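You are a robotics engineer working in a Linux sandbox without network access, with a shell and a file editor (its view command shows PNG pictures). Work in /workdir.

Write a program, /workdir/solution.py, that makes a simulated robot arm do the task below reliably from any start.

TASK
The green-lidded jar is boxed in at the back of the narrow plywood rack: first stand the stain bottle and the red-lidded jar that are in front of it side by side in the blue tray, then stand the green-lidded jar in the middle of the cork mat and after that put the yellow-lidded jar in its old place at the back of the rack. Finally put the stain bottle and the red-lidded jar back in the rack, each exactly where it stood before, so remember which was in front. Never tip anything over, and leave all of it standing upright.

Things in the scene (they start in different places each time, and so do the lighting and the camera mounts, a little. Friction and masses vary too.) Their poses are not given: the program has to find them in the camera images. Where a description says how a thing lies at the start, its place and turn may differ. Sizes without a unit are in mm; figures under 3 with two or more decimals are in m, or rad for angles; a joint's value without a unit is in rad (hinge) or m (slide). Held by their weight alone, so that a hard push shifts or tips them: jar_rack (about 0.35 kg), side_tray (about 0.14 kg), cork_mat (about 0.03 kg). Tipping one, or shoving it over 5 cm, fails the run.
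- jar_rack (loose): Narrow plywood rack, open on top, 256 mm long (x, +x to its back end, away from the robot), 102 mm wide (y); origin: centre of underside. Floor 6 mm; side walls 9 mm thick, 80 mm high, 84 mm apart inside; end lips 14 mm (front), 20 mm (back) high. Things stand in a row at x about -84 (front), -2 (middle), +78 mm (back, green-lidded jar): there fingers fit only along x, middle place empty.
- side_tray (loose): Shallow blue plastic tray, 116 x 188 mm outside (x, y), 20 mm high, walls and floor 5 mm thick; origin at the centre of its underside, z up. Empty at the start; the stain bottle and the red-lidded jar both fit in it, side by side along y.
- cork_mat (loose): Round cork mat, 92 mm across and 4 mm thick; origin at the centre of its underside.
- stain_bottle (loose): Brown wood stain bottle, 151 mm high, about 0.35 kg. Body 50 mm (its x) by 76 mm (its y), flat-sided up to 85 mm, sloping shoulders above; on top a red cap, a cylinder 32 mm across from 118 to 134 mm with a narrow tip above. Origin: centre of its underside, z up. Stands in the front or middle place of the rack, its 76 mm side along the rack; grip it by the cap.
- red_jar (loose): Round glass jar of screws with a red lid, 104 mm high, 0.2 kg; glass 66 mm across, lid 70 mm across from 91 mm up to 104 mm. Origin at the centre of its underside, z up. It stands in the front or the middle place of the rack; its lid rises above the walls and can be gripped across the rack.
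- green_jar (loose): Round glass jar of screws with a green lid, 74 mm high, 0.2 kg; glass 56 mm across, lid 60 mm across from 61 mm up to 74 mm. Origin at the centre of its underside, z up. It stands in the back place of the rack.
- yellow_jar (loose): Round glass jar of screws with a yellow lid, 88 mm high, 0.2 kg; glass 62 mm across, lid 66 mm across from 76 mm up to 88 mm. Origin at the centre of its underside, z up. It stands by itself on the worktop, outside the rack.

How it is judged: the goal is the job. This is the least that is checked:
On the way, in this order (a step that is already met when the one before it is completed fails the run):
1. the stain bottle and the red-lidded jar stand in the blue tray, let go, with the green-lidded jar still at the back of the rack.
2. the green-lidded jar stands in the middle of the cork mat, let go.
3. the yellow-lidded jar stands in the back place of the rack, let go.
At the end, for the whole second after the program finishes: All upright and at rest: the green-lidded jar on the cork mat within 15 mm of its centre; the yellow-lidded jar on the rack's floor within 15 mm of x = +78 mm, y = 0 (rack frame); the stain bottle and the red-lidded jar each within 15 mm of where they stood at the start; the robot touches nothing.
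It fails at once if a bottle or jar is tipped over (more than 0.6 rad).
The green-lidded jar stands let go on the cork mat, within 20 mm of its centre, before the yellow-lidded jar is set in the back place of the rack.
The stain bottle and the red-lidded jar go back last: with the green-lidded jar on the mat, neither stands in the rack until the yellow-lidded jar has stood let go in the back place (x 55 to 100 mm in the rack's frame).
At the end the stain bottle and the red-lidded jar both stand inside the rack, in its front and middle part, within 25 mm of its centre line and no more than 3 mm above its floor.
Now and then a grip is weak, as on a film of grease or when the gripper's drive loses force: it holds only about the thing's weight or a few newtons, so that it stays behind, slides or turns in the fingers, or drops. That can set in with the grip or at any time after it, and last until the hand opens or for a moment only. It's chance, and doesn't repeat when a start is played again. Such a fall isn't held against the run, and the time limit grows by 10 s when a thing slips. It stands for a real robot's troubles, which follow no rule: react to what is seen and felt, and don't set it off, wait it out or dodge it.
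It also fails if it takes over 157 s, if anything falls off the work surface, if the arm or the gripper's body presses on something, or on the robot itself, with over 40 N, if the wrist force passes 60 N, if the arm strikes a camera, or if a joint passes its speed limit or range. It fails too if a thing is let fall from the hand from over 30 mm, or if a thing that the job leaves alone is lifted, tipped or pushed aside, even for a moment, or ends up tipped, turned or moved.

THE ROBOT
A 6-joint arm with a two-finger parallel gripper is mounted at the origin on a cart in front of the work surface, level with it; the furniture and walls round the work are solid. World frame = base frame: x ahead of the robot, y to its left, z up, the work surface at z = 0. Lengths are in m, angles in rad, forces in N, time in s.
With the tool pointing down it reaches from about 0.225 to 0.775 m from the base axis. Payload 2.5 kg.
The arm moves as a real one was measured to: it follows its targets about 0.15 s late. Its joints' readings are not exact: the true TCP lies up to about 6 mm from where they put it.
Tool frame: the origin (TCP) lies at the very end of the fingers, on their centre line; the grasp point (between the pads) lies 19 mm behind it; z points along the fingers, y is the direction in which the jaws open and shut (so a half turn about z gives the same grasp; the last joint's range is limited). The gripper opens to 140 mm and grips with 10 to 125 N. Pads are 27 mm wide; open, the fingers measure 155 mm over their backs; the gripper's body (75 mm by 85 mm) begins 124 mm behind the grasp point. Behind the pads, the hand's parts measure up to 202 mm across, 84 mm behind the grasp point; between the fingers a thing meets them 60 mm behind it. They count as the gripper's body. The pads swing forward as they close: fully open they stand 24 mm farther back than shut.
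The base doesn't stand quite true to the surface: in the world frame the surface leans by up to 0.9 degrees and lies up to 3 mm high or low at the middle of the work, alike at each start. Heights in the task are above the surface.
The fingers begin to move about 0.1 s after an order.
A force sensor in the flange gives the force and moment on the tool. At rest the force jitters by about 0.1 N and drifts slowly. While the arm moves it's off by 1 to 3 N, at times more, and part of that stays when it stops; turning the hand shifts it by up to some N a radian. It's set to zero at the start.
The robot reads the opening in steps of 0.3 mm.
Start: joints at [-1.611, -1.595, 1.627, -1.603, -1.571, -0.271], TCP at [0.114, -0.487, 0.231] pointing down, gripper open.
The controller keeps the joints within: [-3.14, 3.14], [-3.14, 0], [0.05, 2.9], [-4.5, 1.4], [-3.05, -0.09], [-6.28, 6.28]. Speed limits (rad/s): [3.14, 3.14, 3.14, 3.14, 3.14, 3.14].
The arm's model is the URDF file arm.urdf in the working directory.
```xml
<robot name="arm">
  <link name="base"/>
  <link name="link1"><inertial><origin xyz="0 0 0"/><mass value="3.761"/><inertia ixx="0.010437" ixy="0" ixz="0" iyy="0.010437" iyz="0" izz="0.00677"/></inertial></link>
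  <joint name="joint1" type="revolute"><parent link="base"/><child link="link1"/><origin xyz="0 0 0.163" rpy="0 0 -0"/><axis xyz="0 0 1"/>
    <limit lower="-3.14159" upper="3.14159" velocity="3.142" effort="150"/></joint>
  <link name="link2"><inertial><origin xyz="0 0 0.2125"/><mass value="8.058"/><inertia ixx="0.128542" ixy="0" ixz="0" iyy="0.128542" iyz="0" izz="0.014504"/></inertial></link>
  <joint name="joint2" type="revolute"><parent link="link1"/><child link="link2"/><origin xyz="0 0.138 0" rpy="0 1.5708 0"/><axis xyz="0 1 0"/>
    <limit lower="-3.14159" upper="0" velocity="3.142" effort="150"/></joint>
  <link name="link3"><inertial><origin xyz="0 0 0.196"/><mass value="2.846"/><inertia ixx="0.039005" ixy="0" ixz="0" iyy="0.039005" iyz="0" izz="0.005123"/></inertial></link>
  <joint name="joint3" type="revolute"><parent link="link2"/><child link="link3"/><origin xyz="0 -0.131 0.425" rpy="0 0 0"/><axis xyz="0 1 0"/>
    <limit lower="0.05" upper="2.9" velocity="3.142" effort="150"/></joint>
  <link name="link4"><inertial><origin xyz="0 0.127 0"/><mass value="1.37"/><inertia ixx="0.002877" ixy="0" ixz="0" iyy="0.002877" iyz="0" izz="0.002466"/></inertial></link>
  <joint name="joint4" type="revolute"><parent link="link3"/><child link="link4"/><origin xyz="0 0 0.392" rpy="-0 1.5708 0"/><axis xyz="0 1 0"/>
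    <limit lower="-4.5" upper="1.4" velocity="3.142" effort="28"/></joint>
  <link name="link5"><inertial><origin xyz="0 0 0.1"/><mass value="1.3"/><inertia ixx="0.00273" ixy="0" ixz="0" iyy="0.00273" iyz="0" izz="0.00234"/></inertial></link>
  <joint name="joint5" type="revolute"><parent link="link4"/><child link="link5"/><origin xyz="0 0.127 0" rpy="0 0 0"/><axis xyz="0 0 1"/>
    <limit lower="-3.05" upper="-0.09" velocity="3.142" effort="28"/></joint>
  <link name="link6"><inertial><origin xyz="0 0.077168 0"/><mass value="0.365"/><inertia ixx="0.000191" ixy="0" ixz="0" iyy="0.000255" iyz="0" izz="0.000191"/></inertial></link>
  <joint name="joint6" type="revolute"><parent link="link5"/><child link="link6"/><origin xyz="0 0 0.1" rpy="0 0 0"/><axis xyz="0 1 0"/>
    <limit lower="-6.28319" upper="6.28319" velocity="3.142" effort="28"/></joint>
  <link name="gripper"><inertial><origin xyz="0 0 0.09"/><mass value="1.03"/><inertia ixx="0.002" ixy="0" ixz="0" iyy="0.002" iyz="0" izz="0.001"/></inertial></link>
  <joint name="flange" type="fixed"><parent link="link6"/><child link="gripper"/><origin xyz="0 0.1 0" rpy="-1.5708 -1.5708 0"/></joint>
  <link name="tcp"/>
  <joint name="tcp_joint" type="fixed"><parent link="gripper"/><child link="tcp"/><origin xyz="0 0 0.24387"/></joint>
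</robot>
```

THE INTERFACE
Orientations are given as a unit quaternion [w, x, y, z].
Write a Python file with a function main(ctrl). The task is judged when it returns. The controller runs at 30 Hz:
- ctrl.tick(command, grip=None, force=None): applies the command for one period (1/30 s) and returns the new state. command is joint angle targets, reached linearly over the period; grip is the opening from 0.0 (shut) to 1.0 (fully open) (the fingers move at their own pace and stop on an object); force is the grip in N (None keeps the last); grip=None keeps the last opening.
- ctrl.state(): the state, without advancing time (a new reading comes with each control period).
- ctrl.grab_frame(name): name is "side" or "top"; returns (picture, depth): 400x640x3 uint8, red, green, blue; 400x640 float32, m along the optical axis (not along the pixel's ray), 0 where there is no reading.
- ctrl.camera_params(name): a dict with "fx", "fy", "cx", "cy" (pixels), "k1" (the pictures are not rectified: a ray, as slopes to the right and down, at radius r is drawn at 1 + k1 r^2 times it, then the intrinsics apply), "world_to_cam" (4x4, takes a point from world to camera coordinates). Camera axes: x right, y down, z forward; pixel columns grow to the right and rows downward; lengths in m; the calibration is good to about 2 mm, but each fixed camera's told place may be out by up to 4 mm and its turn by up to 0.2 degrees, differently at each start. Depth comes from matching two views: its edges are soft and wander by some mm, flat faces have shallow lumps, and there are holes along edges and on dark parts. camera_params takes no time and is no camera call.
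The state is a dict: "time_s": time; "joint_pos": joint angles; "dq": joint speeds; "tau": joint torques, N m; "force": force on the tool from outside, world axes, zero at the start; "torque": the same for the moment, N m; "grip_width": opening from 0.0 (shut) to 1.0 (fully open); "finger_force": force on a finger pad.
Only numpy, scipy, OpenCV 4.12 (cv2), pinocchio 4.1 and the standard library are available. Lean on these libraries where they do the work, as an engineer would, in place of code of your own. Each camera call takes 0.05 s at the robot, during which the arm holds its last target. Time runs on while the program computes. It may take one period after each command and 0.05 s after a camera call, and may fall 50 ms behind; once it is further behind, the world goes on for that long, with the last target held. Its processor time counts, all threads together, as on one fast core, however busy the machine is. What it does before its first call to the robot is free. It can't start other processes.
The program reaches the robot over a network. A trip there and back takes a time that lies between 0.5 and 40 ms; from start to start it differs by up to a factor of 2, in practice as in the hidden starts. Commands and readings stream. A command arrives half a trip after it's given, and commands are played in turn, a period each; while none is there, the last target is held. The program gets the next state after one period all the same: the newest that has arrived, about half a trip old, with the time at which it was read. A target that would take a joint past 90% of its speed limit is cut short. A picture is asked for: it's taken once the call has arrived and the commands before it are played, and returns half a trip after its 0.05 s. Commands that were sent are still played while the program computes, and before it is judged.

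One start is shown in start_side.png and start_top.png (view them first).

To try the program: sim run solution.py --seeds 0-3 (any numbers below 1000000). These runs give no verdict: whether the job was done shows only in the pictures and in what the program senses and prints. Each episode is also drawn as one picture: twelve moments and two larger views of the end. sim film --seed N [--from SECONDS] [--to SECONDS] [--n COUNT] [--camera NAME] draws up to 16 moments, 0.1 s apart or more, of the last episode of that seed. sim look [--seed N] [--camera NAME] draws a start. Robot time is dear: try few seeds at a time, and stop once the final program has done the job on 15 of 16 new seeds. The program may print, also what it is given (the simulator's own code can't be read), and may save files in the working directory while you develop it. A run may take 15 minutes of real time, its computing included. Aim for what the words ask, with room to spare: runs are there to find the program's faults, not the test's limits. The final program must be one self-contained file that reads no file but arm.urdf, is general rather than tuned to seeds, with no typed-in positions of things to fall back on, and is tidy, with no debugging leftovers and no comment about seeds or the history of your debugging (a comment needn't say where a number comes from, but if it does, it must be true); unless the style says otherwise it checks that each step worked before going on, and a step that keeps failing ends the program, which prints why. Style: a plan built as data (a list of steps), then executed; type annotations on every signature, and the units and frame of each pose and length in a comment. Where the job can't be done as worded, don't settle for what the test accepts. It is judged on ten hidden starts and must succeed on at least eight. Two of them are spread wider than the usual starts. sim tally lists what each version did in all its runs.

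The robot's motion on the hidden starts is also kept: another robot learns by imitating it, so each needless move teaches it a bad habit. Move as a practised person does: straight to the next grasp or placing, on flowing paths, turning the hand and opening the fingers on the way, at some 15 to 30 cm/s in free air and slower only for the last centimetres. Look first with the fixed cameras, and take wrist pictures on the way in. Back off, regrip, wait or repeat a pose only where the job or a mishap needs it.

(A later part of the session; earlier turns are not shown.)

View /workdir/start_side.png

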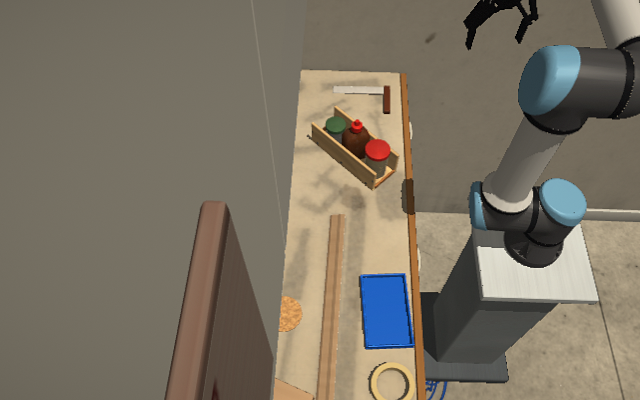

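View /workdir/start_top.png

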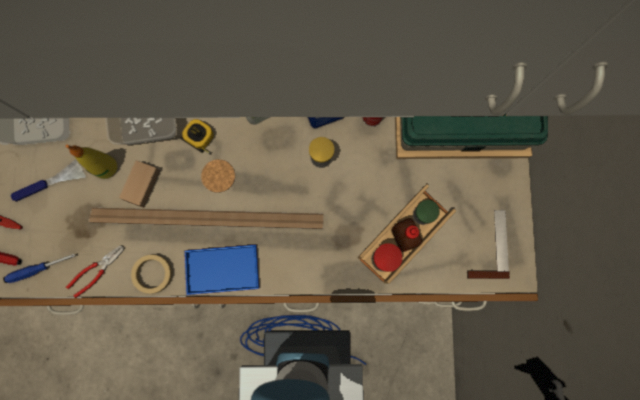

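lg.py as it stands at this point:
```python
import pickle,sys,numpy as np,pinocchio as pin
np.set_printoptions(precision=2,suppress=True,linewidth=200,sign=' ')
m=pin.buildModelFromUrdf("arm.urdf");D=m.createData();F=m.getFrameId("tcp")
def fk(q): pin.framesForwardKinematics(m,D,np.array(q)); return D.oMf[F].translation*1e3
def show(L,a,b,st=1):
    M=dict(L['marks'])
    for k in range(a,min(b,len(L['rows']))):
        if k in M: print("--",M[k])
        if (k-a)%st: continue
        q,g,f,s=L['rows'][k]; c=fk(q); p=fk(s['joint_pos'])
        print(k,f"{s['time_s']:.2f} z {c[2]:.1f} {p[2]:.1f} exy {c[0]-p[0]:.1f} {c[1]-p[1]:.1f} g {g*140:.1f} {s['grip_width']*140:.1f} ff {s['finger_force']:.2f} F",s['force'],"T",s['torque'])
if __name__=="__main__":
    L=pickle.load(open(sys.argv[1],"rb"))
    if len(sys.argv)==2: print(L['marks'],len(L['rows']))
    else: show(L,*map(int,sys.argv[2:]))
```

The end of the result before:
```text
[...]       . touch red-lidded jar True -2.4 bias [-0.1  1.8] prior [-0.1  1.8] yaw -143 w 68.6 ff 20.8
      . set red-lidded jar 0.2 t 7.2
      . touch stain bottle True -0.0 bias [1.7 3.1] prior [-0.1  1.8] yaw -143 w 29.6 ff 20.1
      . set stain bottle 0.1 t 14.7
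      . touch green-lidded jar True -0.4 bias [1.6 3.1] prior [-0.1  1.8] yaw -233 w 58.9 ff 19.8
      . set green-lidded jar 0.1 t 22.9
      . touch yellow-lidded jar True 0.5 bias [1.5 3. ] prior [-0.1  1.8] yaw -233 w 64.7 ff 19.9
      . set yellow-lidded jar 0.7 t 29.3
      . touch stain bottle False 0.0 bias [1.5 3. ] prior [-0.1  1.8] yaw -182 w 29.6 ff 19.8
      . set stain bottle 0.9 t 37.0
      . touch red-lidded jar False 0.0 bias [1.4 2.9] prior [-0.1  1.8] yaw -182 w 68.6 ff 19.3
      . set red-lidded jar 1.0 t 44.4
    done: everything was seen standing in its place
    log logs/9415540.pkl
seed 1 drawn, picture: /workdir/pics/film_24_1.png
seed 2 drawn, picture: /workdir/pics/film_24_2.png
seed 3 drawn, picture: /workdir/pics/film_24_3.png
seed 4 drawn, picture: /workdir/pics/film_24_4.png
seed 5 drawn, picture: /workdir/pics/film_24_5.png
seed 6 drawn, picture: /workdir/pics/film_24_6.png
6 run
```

```bash
cd /workdir; cat > an.py <<'E'
from lg import *
for f in sys.argv[1:]:
    L=pickle.load(open(f,"rb")); R=L['rows']; M=L['marks']+[(len(R),"end")]; print(f)
    for (a,m),(b,_) in zip(M,M[1:]):
        if m.startswith("carry") and b-a>25:
            ff=np.array([r[3]['finger_force'] for r in R[a:b]]); w=np.array([r[3]['grip_width']*140 for r in R[a:b]])
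            T=np.array([r[3]['torque'] for r in R[a:b]]); F=np.array([r[3]['force'] for r in R[a:b]]); P=np.array([fk(r[3]['joint_pos']) for r in R[a:b]])
            lat=np.linalg.norm(P[:,:2]-P[-1,:2],axis=1); k=np.where((P[:,2]>P[-1,2]+74)|(lat>30))[0][-1] if (lat>30).any() else 0
            l0=np.linalg.norm(P[:,:2]-P[0,:2],axis=1); j=np.argmax((P[:,2]>P[0,2]+74)|(l0>30))
            print(f"  {m[6:12]} {a}-{b} ff {ff[8:-3].min():.1f}..{ff[8:-3].max():.1f} w {w[8:].min():.1f}..{w[8:].max():.1f} T {np.linalg.norm(T[8:-3,:2],axis=1).max():.2f} Fz {F[8:-3,2].min():.1f}..{F[8:-3,2].max():.1f} zmax {P[:,2].max():.0f} lat out {l0[j]:.1f} in {lat[k]:.1f}")
E
python3 an.py logs/{8730879,8902991,8785481,8782367,9336354,9415540}.pkl; sim tally
```

View /workdir/pics/film_24_4.png

```text
logs/8730879.pkl
  stain  105-195 ff 19.8..19.8 w 29.6..29.6 T 0.35 Fz -7.1..-2.2 zmax 219 lat out 3.3 in 35.5
  red-li 309-397 ff 20.7..20.8 w 68.6..68.6 T 0.24 Fz -4.9..1.0 zmax 179 lat out 9.8 in 33.0
  green- 510-591 ff 20.4..20.4 w 58.9..58.9 T 0.22 Fz -3.8..0.6 zmax 146 lat out 9.0 in 32.4
  yellow 696-801 ff 20.6..20.6 w 64.7..65.0 T 0.27 Fz -4.5..-0.5 zmax 158 lat out 30.5 in 15.9
  red-li 910-1000 ff 20.7..20.7 w 68.6..68.6 T 0.26 Fz -5.1..0.6 zmax 179 lat out 32.6 in 9.5
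  stain  1111-1206 ff 19.7..19.8 w 29.6..29.6 T 0.34 Fz -6.9..-1.8 zmax 219 lat out 32.7 in 2.1
logs/8902991.pkl
  red-li 103-208 ff 20.7..20.7 w 68.6..68.6 T 0.25 Fz -4.7..0.6 zmax 181 lat out 3.1 in 31.3
  stain  337-451 ff 19.5..19.8 w 29.6..29.6 T 0.61 Fz -4.8..-0.3 zmax 222 lat out 3.4 in 2.5
  green- 585-714 ff 20.4..20.4 w 58.9..58.9 T 0.29 Fz -5.6..-0.3 zmax 153 lat out 16.9 in 32.1
  yellow 802-903 ff 20.6..20.6 w 64.7..64.7 T 0.27 Fz -4.2..0.2 zmax 161 lat out 32.6 in 15.8
  stain  1030-1146 ff 19.5..19.5 w 29.6..29.6 T 0.28 Fz -5.2..0.1 zmax 222 lat out 1.9 in 2.5
  red-li 1272-1380 ff 20.7..20.7 w 68.6..68.6 T 0.25 Fz -5.0..-0.6 zmax 181 lat out 31.8 in 2.5
logs/8785481.pkl
  stain  109-199 ff 19.8..20.0 w 29.0..29.0 T 0.44 Fz -6.0..-1.6 zmax 222 lat out 4.0 in 35.8
  red-li 321-424 ff 20.7..20.7 w 68.6..68.6 T 0.23 Fz -4.7..0.5 zmax 212 lat out 4.4 in 0.4
  green- 541-651 ff 20.3..20.3 w 58.6..58.6 T 0.23 Fz -4.7..0.3 zmax 151 lat out 16.5 in 30.0
  yellow 758-844 ff 20.6..20.6 w 64.7..64.7 T 0.27 Fz -5.2..-1.3 zmax 165 lat out 32.7 in 2.1
  red-li 958-1068 ff 20.7..20.7 w 68.6..68.6 T 0.25 Fz -4.4..0.0 zmax 212 lat out 0.6 in 3.0
  stain  1184-1282 ff 19.6..19.6 w 29.0..29.0 T 0.33 Fz -6.6..-2.4 zmax 222 lat out 35.6 in 3.1
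logs/8782367.pkl
  stain  100-189 ff 19.7..19.7 w 29.9..29.9 T 0.31 Fz -6.5..-0.2 zmax 218 lat out 3.5 in 32.6
  red-li 304-403 ff 20.7..20.7 w 68.6..68.9 T 0.26 Fz -4.6..0.4 zmax 205 lat out 4.2 in 0.4
  green- 518-615 ff 20.4..20.4 w 58.9..58.9 T 0.38 Fz -5.3..-0.3 zmax 143 lat out 13.1 in 31.4
  yellow 700-818 ff 20.3..23.9 w 64.7..65.0 T 0.41 Fz -4.9..-0.8 zmax 157 lat out 33.0 in 3.8
  red-li 927-1031 ff 20.7..20.8 w 68.6..68.6 T 0.27 Fz -5.0..0.7 zmax 205 lat out 0.4 in 3.0
  stain  1141-1235 ff 19.7..19.7 w 29.9..29.9 T 0.34 Fz -5.1..-0.8 zmax 218 lat out 34.8 in 2.3
logs/9336354.pkl
  red-li 113-199 ff 20.8..20.8 w 68.6..68.6 T 0.30 Fz -4.8..0.4 zmax 177 lat out 3.6 in 34.6
  stain  310-403 ff 19.8..19.8 w 29.6..29.9 T 0.29 Fz -5.2..-0.0 zmax 219 lat out 3.4 in 2.2
  green- 518-625 ff 20.3..20.3 w 58.9..58.9 T 0.31 Fz -3.9..0.8 zmax 150 lat out 13.4 in 34.3
  yellow 709-806 ff 20.6..20.6 w 64.7..65.0 T 0.32 Fz -4.2..-0.1 zmax 157 lat out 32.0 in 2.1
  stain  916-1015 ff 19.8..19.8 w 29.6..29.6 T 0.29 Fz -5.2..0.2 zmax 219 lat out 2.0 in 2.5
  red-li 1123-1215 ff 20.8..20.8 w 68.6..68.6 T 0.28 Fz -3.8..0.4 zmax 177 lat out 33.3 in 2.7
logs/9415540.pkl
  red-li 106-200 ff 20.7..20.8 w 68.6..68.6 T 0.24 Fz -4.2..0.2 zmax 181 lat out 3.7 in 31.5
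  stain  321-423 ff 19.5..19.7 w 29.6..29.6 T 0.57 Fz -5.6..-0.4 zmax 223 lat out 3.5 in 2.1
  green- 546-666 ff 20.3..20.4 w 58.9..58.9 T 0.26 Fz -4.7..1.0 zmax 154 lat out 16.7 in 34.7
  yellow 770-858 ff 20.6..20.6 w 64.7..64.7 T 0.28 Fz -4.2..0.0 zmax 162 lat out 32.2 in 9.8
  stain  978-1086 ff 19.5..19.6 w 29.3..29.3 T 0.29 Fz -5.6..-1.6 zmax 223 lat out 2.0 in 3.2
  red-li 1204-1304 ff 20.7..20.7 w 68.6..68.6 T 0.26 Fz -4.6..0.4 zmax 182 lat out 33.3 in 2.7
version 1, cap.py: 2 runs, on seeds 0-1; peak wrist force 0 N, highest fall 0 mm, largest shift of a thing to be left alone 0 mm
version 2, cap.py: 12 runs, on seeds 2-13; peak wrist force 0 N, highest fall 0 mm, largest shift of a thing to be left alone 0 mm
version 3, dev.py: 2 runs, on seeds 0-1; peak wrist force 65 N, highest fall 13 mm, largest shift of a thing to be left alone 552 mm
version 4, dev.py: 2 runs, on seeds 0-1; peak wrist force 19 N, highest fall 0 mm, largest shift of a thing to be left alone 394 mm
version 5, dev.py: 6 runs, on seeds 1-6; peak wrist force 20 N, highest fall 0 mm, largest shift of a thing to be left alone 2 mm
The program as it stands hasn't run.
```

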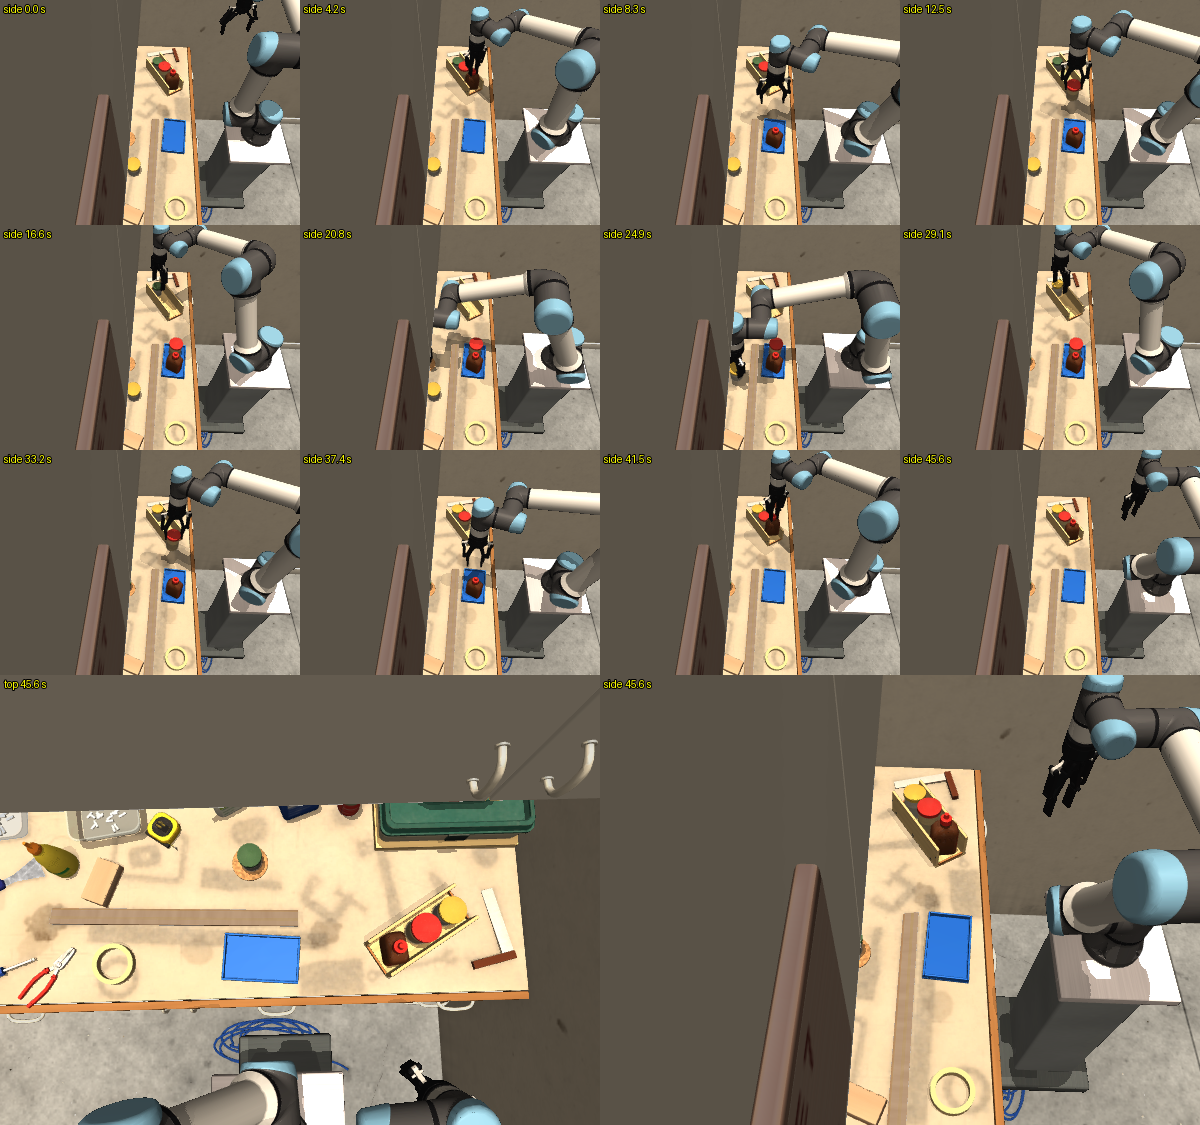

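```bash
cd /workdir; python3 lg.py logs/8782367.pkl 700 822 2 | cut -c1-110; python3 lg.py logs/8782367.pkl 1120 1150| cut -c1-110
```

```text
-- carry yellow-lidded jar
700 24.16 z 53.6 53.9 exy -0.3 0.2 g 56.0 65.0 ff 20.53 F [ 0.98  2.63  2.09] T [-0.08 -0.16  0.02]
702 24.23 z 54.5 53.9 exy -0.3 -0.0 g 56.0 65.0 ff 20.53 F [ 0.71  2.81  2.19] T [-0.07 -0.16  0.02]
704 24.29 z 57.9 53.9 exy -0.3 -0.8 g 56.0 65.0 ff 20.40 F [ 0.74  3.3  -0.98] T [ 0.15 -0.13  0.01]
706 24.36 z 64.7 54.6 exy -0.1 -2.5 g 56.0 65.0 ff 20.65 F [ 0.52  3.85 -4.16] T [ 0.18 -0.01  0.02]
708 24.43 z 73.3 57.4 exy -0.6 -6.5 g 56.0 65.0 ff 20.66 F [ 1.16  4.11 -4.28] T [ 0.22 -0.04  0.01]
710 24.49 z 81.4 62.9 exy -1.6 -13.4 g 56.0 65.0 ff 20.66 F [ 1.3   5.16 -4.71] T [ 0.31 -0.04  0.01]
712 24.56 z 89.4 70.0 exy -3.0 -22.2 g 56.0 65.0 ff 20.66 F [ 0.47  6.37 -3.67] T [ 0.38 -0.08  0.  ]
714 24.62 z 97.9 77.8 exy -4.3 -30.3 g 56.0 65.0 ff 20.66 F [ 0.57  6.26 -3.89] T [ 0.4  -0.07  0.  ]
716 24.69 z 106.6 85.7 exy -5.1 -35.4 g 56.0 65.0 ff 20.66 F [ 1.45  7.02 -3.95] T [ 0.33 -0.04  0.02]
718 24.76 z 115.4 94.1 exy -5.6 -37.8 g 56.0 65.0 ff 20.66 F [ 3.23  4.58 -2.26] T [ 0.24 -0.05  0.01]
720 24.82 z 124.2 102.7 exy -5.9 -38.9 g 56.0 65.0 ff 20.66 F [ 1.16  3.92 -2.59] T [ 0.19 -0.02  0.01]
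722 24.89 z 132.9 111.4 exy -6.0 -39.3 g 56.0 65.0 ff 20.66 F [ 0.48  3.31 -2.68] T [ 0.18 -0.03  0.01]
724 24.96 z 141.4 120.2 exy -6.1 -39.5 g 56.0 65.0 ff 20.66 F [-0.23  3.22 -4.14] T [ 0.16 -0.01  0.03]
726 25.02 z 148.4 128.9 exy -6.2 -39.9 g 56.0 65.0 ff 20.66 F [ 1.48  1.51 -4.92] T [ 0.17 -0.03  0.  ]
728 25.09 z 151.9 137.2 exy -6.4 -40.8 g 56.0 65.0 ff 20.66 F [ 0.98  2.47 -2.45] T [ 0.16 -0.02  0.02]
730 25.16 z 152.8 144.1 exy -6.7 -42.5 g 56.0 65.0 ff 20.65 F [ 0.85  4.34 -1.04] T [ 0.19 -0.04  0.01]
732 25.23 z 153.1 148.6 exy -6.9 -43.7 g 56.0 65.0 ff 20.65 F [ 1.59  5.15 -1.03] T [ 0.19 -0.03  0.02]
734 25.29 z 153.3 151.0 exy -6.9 -44.4 g 56.0 65.0 ff 20.66 F [ 1.38  5.44 -2.07] T [ 0.16 -0.02  0.02]
736 25.36 z 153.5 152.2 exy -7.0 -44.7 g 56.0 65.0 ff 20.66 F [ 1.61  5.03 -2.4 ] T [ 0.18 -0.03  0.02]
738 25.43 z 153.7 152.7 exy -6.9 -44.8 g 56.0 65.0 ff 20.66 F [ 0.82  4.34 -4.28] T [ 0.14 -0.01  0.02]
740 25.49 z 154.0 153.1 exy -6.9 -44.9 g 56.0 65.0 ff 20.66 F [-1.14  3.47 -3.36] T [ 0.14 -0.03  0.01]
742 25.56 z 154.2 153.4 exy -6.9 -44.9 g 56.0 65.0 ff 20.66 F [ 1.13  2.14 -4.12] T [ 0.14 -0.02  0.01]
744 25.62 z 154.4 153.6 exy -6.9 -44.9 g 56.0 65.0 ff 20.66 F [-0.09  3.33 -4.6 ] T [ 0.15 -0.02  0.  ]
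746 25.69 z 154.6 153.9 exy -6.9 -44.9 g 56.0 65.0 ff 20.66 F [ 0.69  2.86 -2.24] T [ 0.14 -0.02  0.01]
748 25.76 z 154.8 154.0 exy -6.9 -45.0 g 56.0 65.0 ff 20.66 F [-0.8   3.15 -2.9 ] T [ 0.13 -0.02  0.01]
750 25.82 z 155.0 154.2 exy -6.9 -45.0 g 56.0 65.0 ff 20.66 F [ 1.38  2.33 -3.68] T [ 0.14 -0.03  0.02]
752 25.89 z 155.2 154.5 exy -6.9 -45.0 g 56.0 65.0 ff 20.66 F [ 1.88  2.53 -1.31] T [ 0.14 -0.02  0.02]
754 25.96 z 155.4 154.7 exy -6.9 -45.0 g 56.0 65.0 ff 20.66 F [ 2.22  1.92 -2.06] T [ 0.13 -0.03  0.01]
756 26.02 z 155.6 154.9 exy -6.9 -45.1 g 56.0 65.0 ff 20.66 F [ 2.17  3.82 -1.6 ] T [ 0.16 -0.03  0.01]
758 26.09 z 155.8 155.1 exy -6.9 -45.1 g 56.0 65.0 ff 20.66 F [ 0.23  2.93 -1.82] T [ 0.14 -0.03  0.01]
760 26.16 z 156.1 155.3 exy -6.9 -45.1 g 56.0 65.0 ff 20.66 F [ 1.43  6.35 -1.63] T [ 0.13 -0.04  0.01]
762 26.23 z 156.3 155.5 exy -6.9 -45.1 g 56.0 65.0 ff 20.66 F [-0.93  4.09 -2.65] T [ 0.12 -0.03  0.01]
764 26.29 z 156.5 155.7 exy -6.9 -45.1 g 56.0 65.0 ff 20.66 F [-0.64  4.51 -3.65] T [ 0.14 -0.03  0.02]
766 26.36 z 156.7 156.0 exy -6.9 -45.1 g 56.0 65.0 ff 20.66 F [-1.59  4.88 -4.06] T [ 0.13 -0.    0.01]
768 26.43 z 156.9 156.2 exy -6.9 -45.1 g 56.0 65.0 ff 20.66 F [-0.21  4.3  -2.47] T [ 0.13 -0.03  0.01]
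770 26.49 z 157.1 156.4 exy -7.0 -45.1 g 56.0 65.0 ff 20.66 F [-1.87  4.29 -3.11] T [ 0.12 -0.01  0.02]
772 26.56 z 157.2 156.6 exy -7.0 -45.2 g 56.0 65.0 ff 20.66 F [ 0.62  3.26 -4.07] T [ 0.13 -0.03 -0.  ]
774 26.62 z 157.3 156.8 exy -7.0 -45.2 g 56.0 65.0 ff 20.66 F [ 1.38  4.13 -1.94] T [ 0.14 -0.02  0.02]
776 26.69 z 157.4 156.9 exy -6.9 -45.0 g 56.0 65.0 ff 20.66 F [ 2.97  3.26 -2.17] T [ 0.13 -0.02  0.01]
778 26.76 z 157.4 157.1 exy -6.7 -43.4 g 56.0 65.0 ff 20.66 F [ 1.64  3.4  -4.02] T [ 0.12 -0.03  0.01]
780 26.82 z 156.9 157.2 exy -6.0 -38.8 g 56.0 65.0 ff 20.66 F [ 1.53  3.2  -3.74] T [ 0.05 -0.01  0.01]
782 26.89 z 154.7 157.1 exy -4.9 -31.9 g 56.0 64.7 ff 23.86 F [-1.46  3.67 -1.49] T [-0.1   0.03  0.01]
784 26.96 z 150.3 156.4 exy -3.6 -23.7 g 56.0 64.7 ff 23.86 F [-0.02  3.61 -1.72] T [-0.09  0.    0.02]
786 27.02 z 145.3 154.4 exy -2.3 -15.3 g 56.0 64.7 ff 23.86 F [-0.07  2.85 -1.6 ] T [-0.08  0.02  0.01]
788 27.09 z 141.3 150.9 exy -1.2 -8.8 g 56.0 64.7 ff 23.86 F [ 0.52  2.78 -1.92] T [-0.07 -0.01  0.  ]
790 27.16 z 137.4 146.9 exy -0.6 -5.0 g 56.0 64.7 ff 23.86 F [ 0.33  5.05 -2.36] T [ 0.   -0.02  0.02]
792 27.23 z 133.4 142.7 exy -0.2 -2.8 g 56.0 64.7 ff 23.86 F [ 0.16  3.68 -2.11] T [ 0.07 -0.02  0.01]
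794 27.29 z 128.9 138.7 exy -0.0 -1.7 g 56.0 64.7 ff 23.86 F [ 0.24  4.38 -2.21] T [ 0.1  -0.02  0.01]
796 27.36 z 122.1 134.7 exy 0.0 -1.1 g 56.0 64.7 ff 23.86 F [ 1.04  4.59 -2.23] T [ 0.13 -0.03  0.  ]
798 27.43 z 111.8 130.0 exy 0.0 -0.7 g 56.0 64.7 ff 23.86 F [ 0.4   4.33 -2.5 ] T [ 0.13 -0.02  0.01]
800 27.49 z 98.8 123.5 exy -0.0 -0.3 g 56.0 64.7 ff 23.86 F [ 0.49  3.16 -1.64] T [ 0.11 -0.02  0.01]
802 27.56 z 86.9 114.4 exy -0.1 -0.2 g 56.0 64.7 ff 23.86 F [-0.03  3.74 -0.98] T [ 0.1  -0.03  0.01]
804 27.62 z 78.3 103.2 exy -0.0 -0.1 g 56.0 64.7 ff 23.86 F [-0.2   1.79 -2.34] T [ 0.12 -0.03  0.01]
806 27.69 z 73.0 92.1 exy 0.1 -0.2 g 56.0 64.7 ff 23.86 F [-0.15  2.69 -2.91] T [ 0.12 -0.04 -0.  ]
808 27.76 z 69.1 83.0 exy 0.2 -0.3 g 56.0 64.7 ff 23.86 F [-0.49  3.56 -3.4 ] T [ 0.13 -0.01  0.02]
810 27.82 z 67.1 76.3 exy 0.2 -0.3 g 56.0 64.7 ff 23.86 F [ 0.16  3.12 -1.8 ] T [ 0.13 -0.04  0.02]
812 27.89 z 66.3 71.6 exy 0.2 -0.3 g 56.0 64.7 ff 23.86 F [ 0.21  4.1  -2.28] T [ 0.14 -0.02  0.02]
814 27.96 z 65.5 68.7 exy 0.2 -0.2 g 56.0 64.7 ff 23.86 F [ 0.11  3.71 -2.49] T [ 0.11 -0.02  0.02]
816 28.02 z 64.7 67.2 exy 0.1 -0.2 g 56.0 64.7 ff 24.57 F [-1.68  5.85  8.62] T [ 0.78  0.51  0.02]
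-- open
818 28.09 z 67.5 67.0 exy -0.4 0.4 g 90.0 64.7 ff 25.04 F [-2.48  7.01 14.79] T [ 1.13  0.79  0.02]
820 28.16 z 67.5 67.3 exy -0.3 0.4 g 90.0 64.7 ff 24.27 F [ 0.01  3.43  3.25] T [-0.02 -0.09  0.02]
1120 38.29 z 118.2 118.6 exy 0.0 0.0 g 52.0 56.1 ff 0.00 F [ 0.12  0.61  0.37] T [ 0.04 -0.01 -0.  ]
1121 38.33 z 118.2 118.4 exy 0.0 0.0 g 50.7 55.0 ff 0.00 F [ 0.05  0.4   0.2 ] T [ 0.05 -0.01 -0.01]
1122 38.36 z 118.2 118.4 exy 0.0 0.0 g 49.3 53.8 ff 0.00 F [ 0.23  0.49  0.33] T [ 0.05 -0.02  0.  ]
1123 38.39 z 118.2 118.3 exy 0.0 0.0 g 48.0 52.5 ff 0.00 F [ 0.06  0.38  0.27] T [ 0.03 -0.   -0.01]
1124 38.42 z 118.2 118.3 exy 0.0 0.0 g 46.7 51.1 ff 0.00 F [ 0.24  0.43  0.42] T [ 0.04 -0.01 -0.  ]
1125 38.46 z 118.2 118.3 exy 0.0 0.0 g 45.3 49.7 ff 0.00 F [ 0.26  0.69  0.3 ] T [ 0.05 -0.02 -0.  ]
1126 38.49 z 118.2 118.3 exy -0.0 0.0 g 44.0 48.5 ff 0.00 F [ 0.03  0.48  0.54] T [ 0.05 -0.01 -0.  ]
1127 38.52 z 118.2 118.3 exy -0.0 -0.0 g 42.7 47.2 ff 0.00 F [ 0.11  0.47  0.51] T [ 0.04 -0.01 -0.02]
1128 38.56 z 118.2 118.3 exy 0.0 -0.0 g 41.3 45.8 ff 0.00 F [ 0.18  0.42  0.46] T [ 0.05 -0.01 -0.02]
1129 38.59 z 118.2 118.2 exy 0.0 -0.0 g 40.0 44.4 ff 0.00 F [ 0.38  0.28  0.6 ] T [ 0.05 -0.    0.  ]
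1130 38.62 z 118.2 118.3 exy -0.0 0.0 g 38.7 43.2 ff 0.00 F [ 0.33  0.46  0.46] T [ 0.04 -0.   -0.02]
1131 38.66 z 118.2 118.2 exy 0.0 -0.0 g 37.3 41.8 ff 0.00 F [ 0.19  0.43  0.38] T [ 0.05 -0.02  0.  ]
1132 38.69 z 118.2 118.2 exy 0.0 -0.0 g 36.0 40.5 ff 0.00 F [ 0.1   0.43  0.43] T [ 0.05 -0.   -0.01]
1133 38.73 z 118.2 118.2 exy -0.0 -0.0 g 34.7 39.1 ff 0.00 F [ 0.3   0.38  0.43] T [ 0.05 -0.01 -0.01]
1134 38.76 z 118.2 118.2 exy 0.0 -0.0 g 33.3 37.7 ff 0.00 F [ 0.17  0.41  0.42] T [ 0.06 -0.01  0.  ]
1135 38.79 z 118.2 118.2 exy 0.0 -0.0 g 32.0 36.5 ff 0.00 F [ 0.14  0.39  0.46] T [ 0.04 -0.01 -0.  ]
1136 38.83 z 118.2 118.2 exy 0.0 -0.0 g 30.7 35.2 ff 0.00 F [ 0.08  0.35  0.48] T [ 0.04 -0.02  0.  ]
1137 38.86 z 118.2 118.2 exy 0.0 -0.0 g 29.3 33.8 ff 0.00 F [ 0.16  0.44  0.43] T [ 0.05 -0.   -0.01]
1138 38.89 z 118.2 118.2 exy 0.0 -0.0 g 28.0 32.4 ff 0.00 F [ 0.05  0.44  0.37] T [ 0.04 -0.01 -0.  ]
1139 38.92 z 118.2 118.2 exy 0.0 -0.0 g 26.7 31.2 ff 3.08 F [-0.89  0.33  3.05] T [ 0.08  0.47 -0.02]
1140 38.96 z 118.2 118.3 exy 0.0 -0.0 g 22.0 30.1 ff 14.30 F [-2.52  0.49  7.58] T [ 0.15  0.94 -0.02]
-- carry stain bottle
1141 38.99 z 118.3 118.4 exy -0.0 0.0 g 22.0 29.9 ff 19.81 F [-1.78  0.61  5.19] T [ 0.07  0.73 -0.02]
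1142 39.02 z 118.5 118.4 exy -0.0 -0.0 g 22.0 29.9 ff 19.81 F [-1.87  0.72  4.84] T [ 0.1   0.75 -0.02]
1143 39.06 z 119.2 118.4 exy -0.0 -0.0 g 22.0 29.9 ff 19.80 F [-1.68  0.69  4.7 ] T [ 0.1   0.71 -0.02]
1144 39.09 z 120.5 118.5 exy -0.0 -0.1 g 22.0 29.9 ff 19.68 F [-1.22  0.63  3.05] T [ 0.08  0.55 -0.02]
1145 39.12 z 122.7 118.5 exy 0.1 -0.1 g 22.0 29.9 ff 19.59 F [-0.02  0.52 -1.48] T [ 0.05  0.1  -0.02]
1146 39.16 z 125.8 118.7 exy 0.2 -0.2 g 22.0 29.9 ff 19.65 F [ 0.06  0.8  -3.25] T [ 0.06 -0.01  0.  ]
1147 39.19 z 129.8 119.4 exy 0.3 -0.4 g 22.0 29.9 ff 19.66 F [-0.29  0.59 -3.36] T [ 0.06 -0.01 -0.01]
1148 39.23 z 134.5 120.5 exy 0.3 -0.9 g 22.0 29.9 ff 19.66 F [-0.41  1.19 -3.34] T [ 0.07 -0.02 -0.  ]
1149 39.26 z 139.5 122.4 exy 0.4 -1.7 g 22.0 29.9 ff 19.66 F [-0.4   1.6  -4.65] T [ 0.08 -0.01 -0.  ]
```

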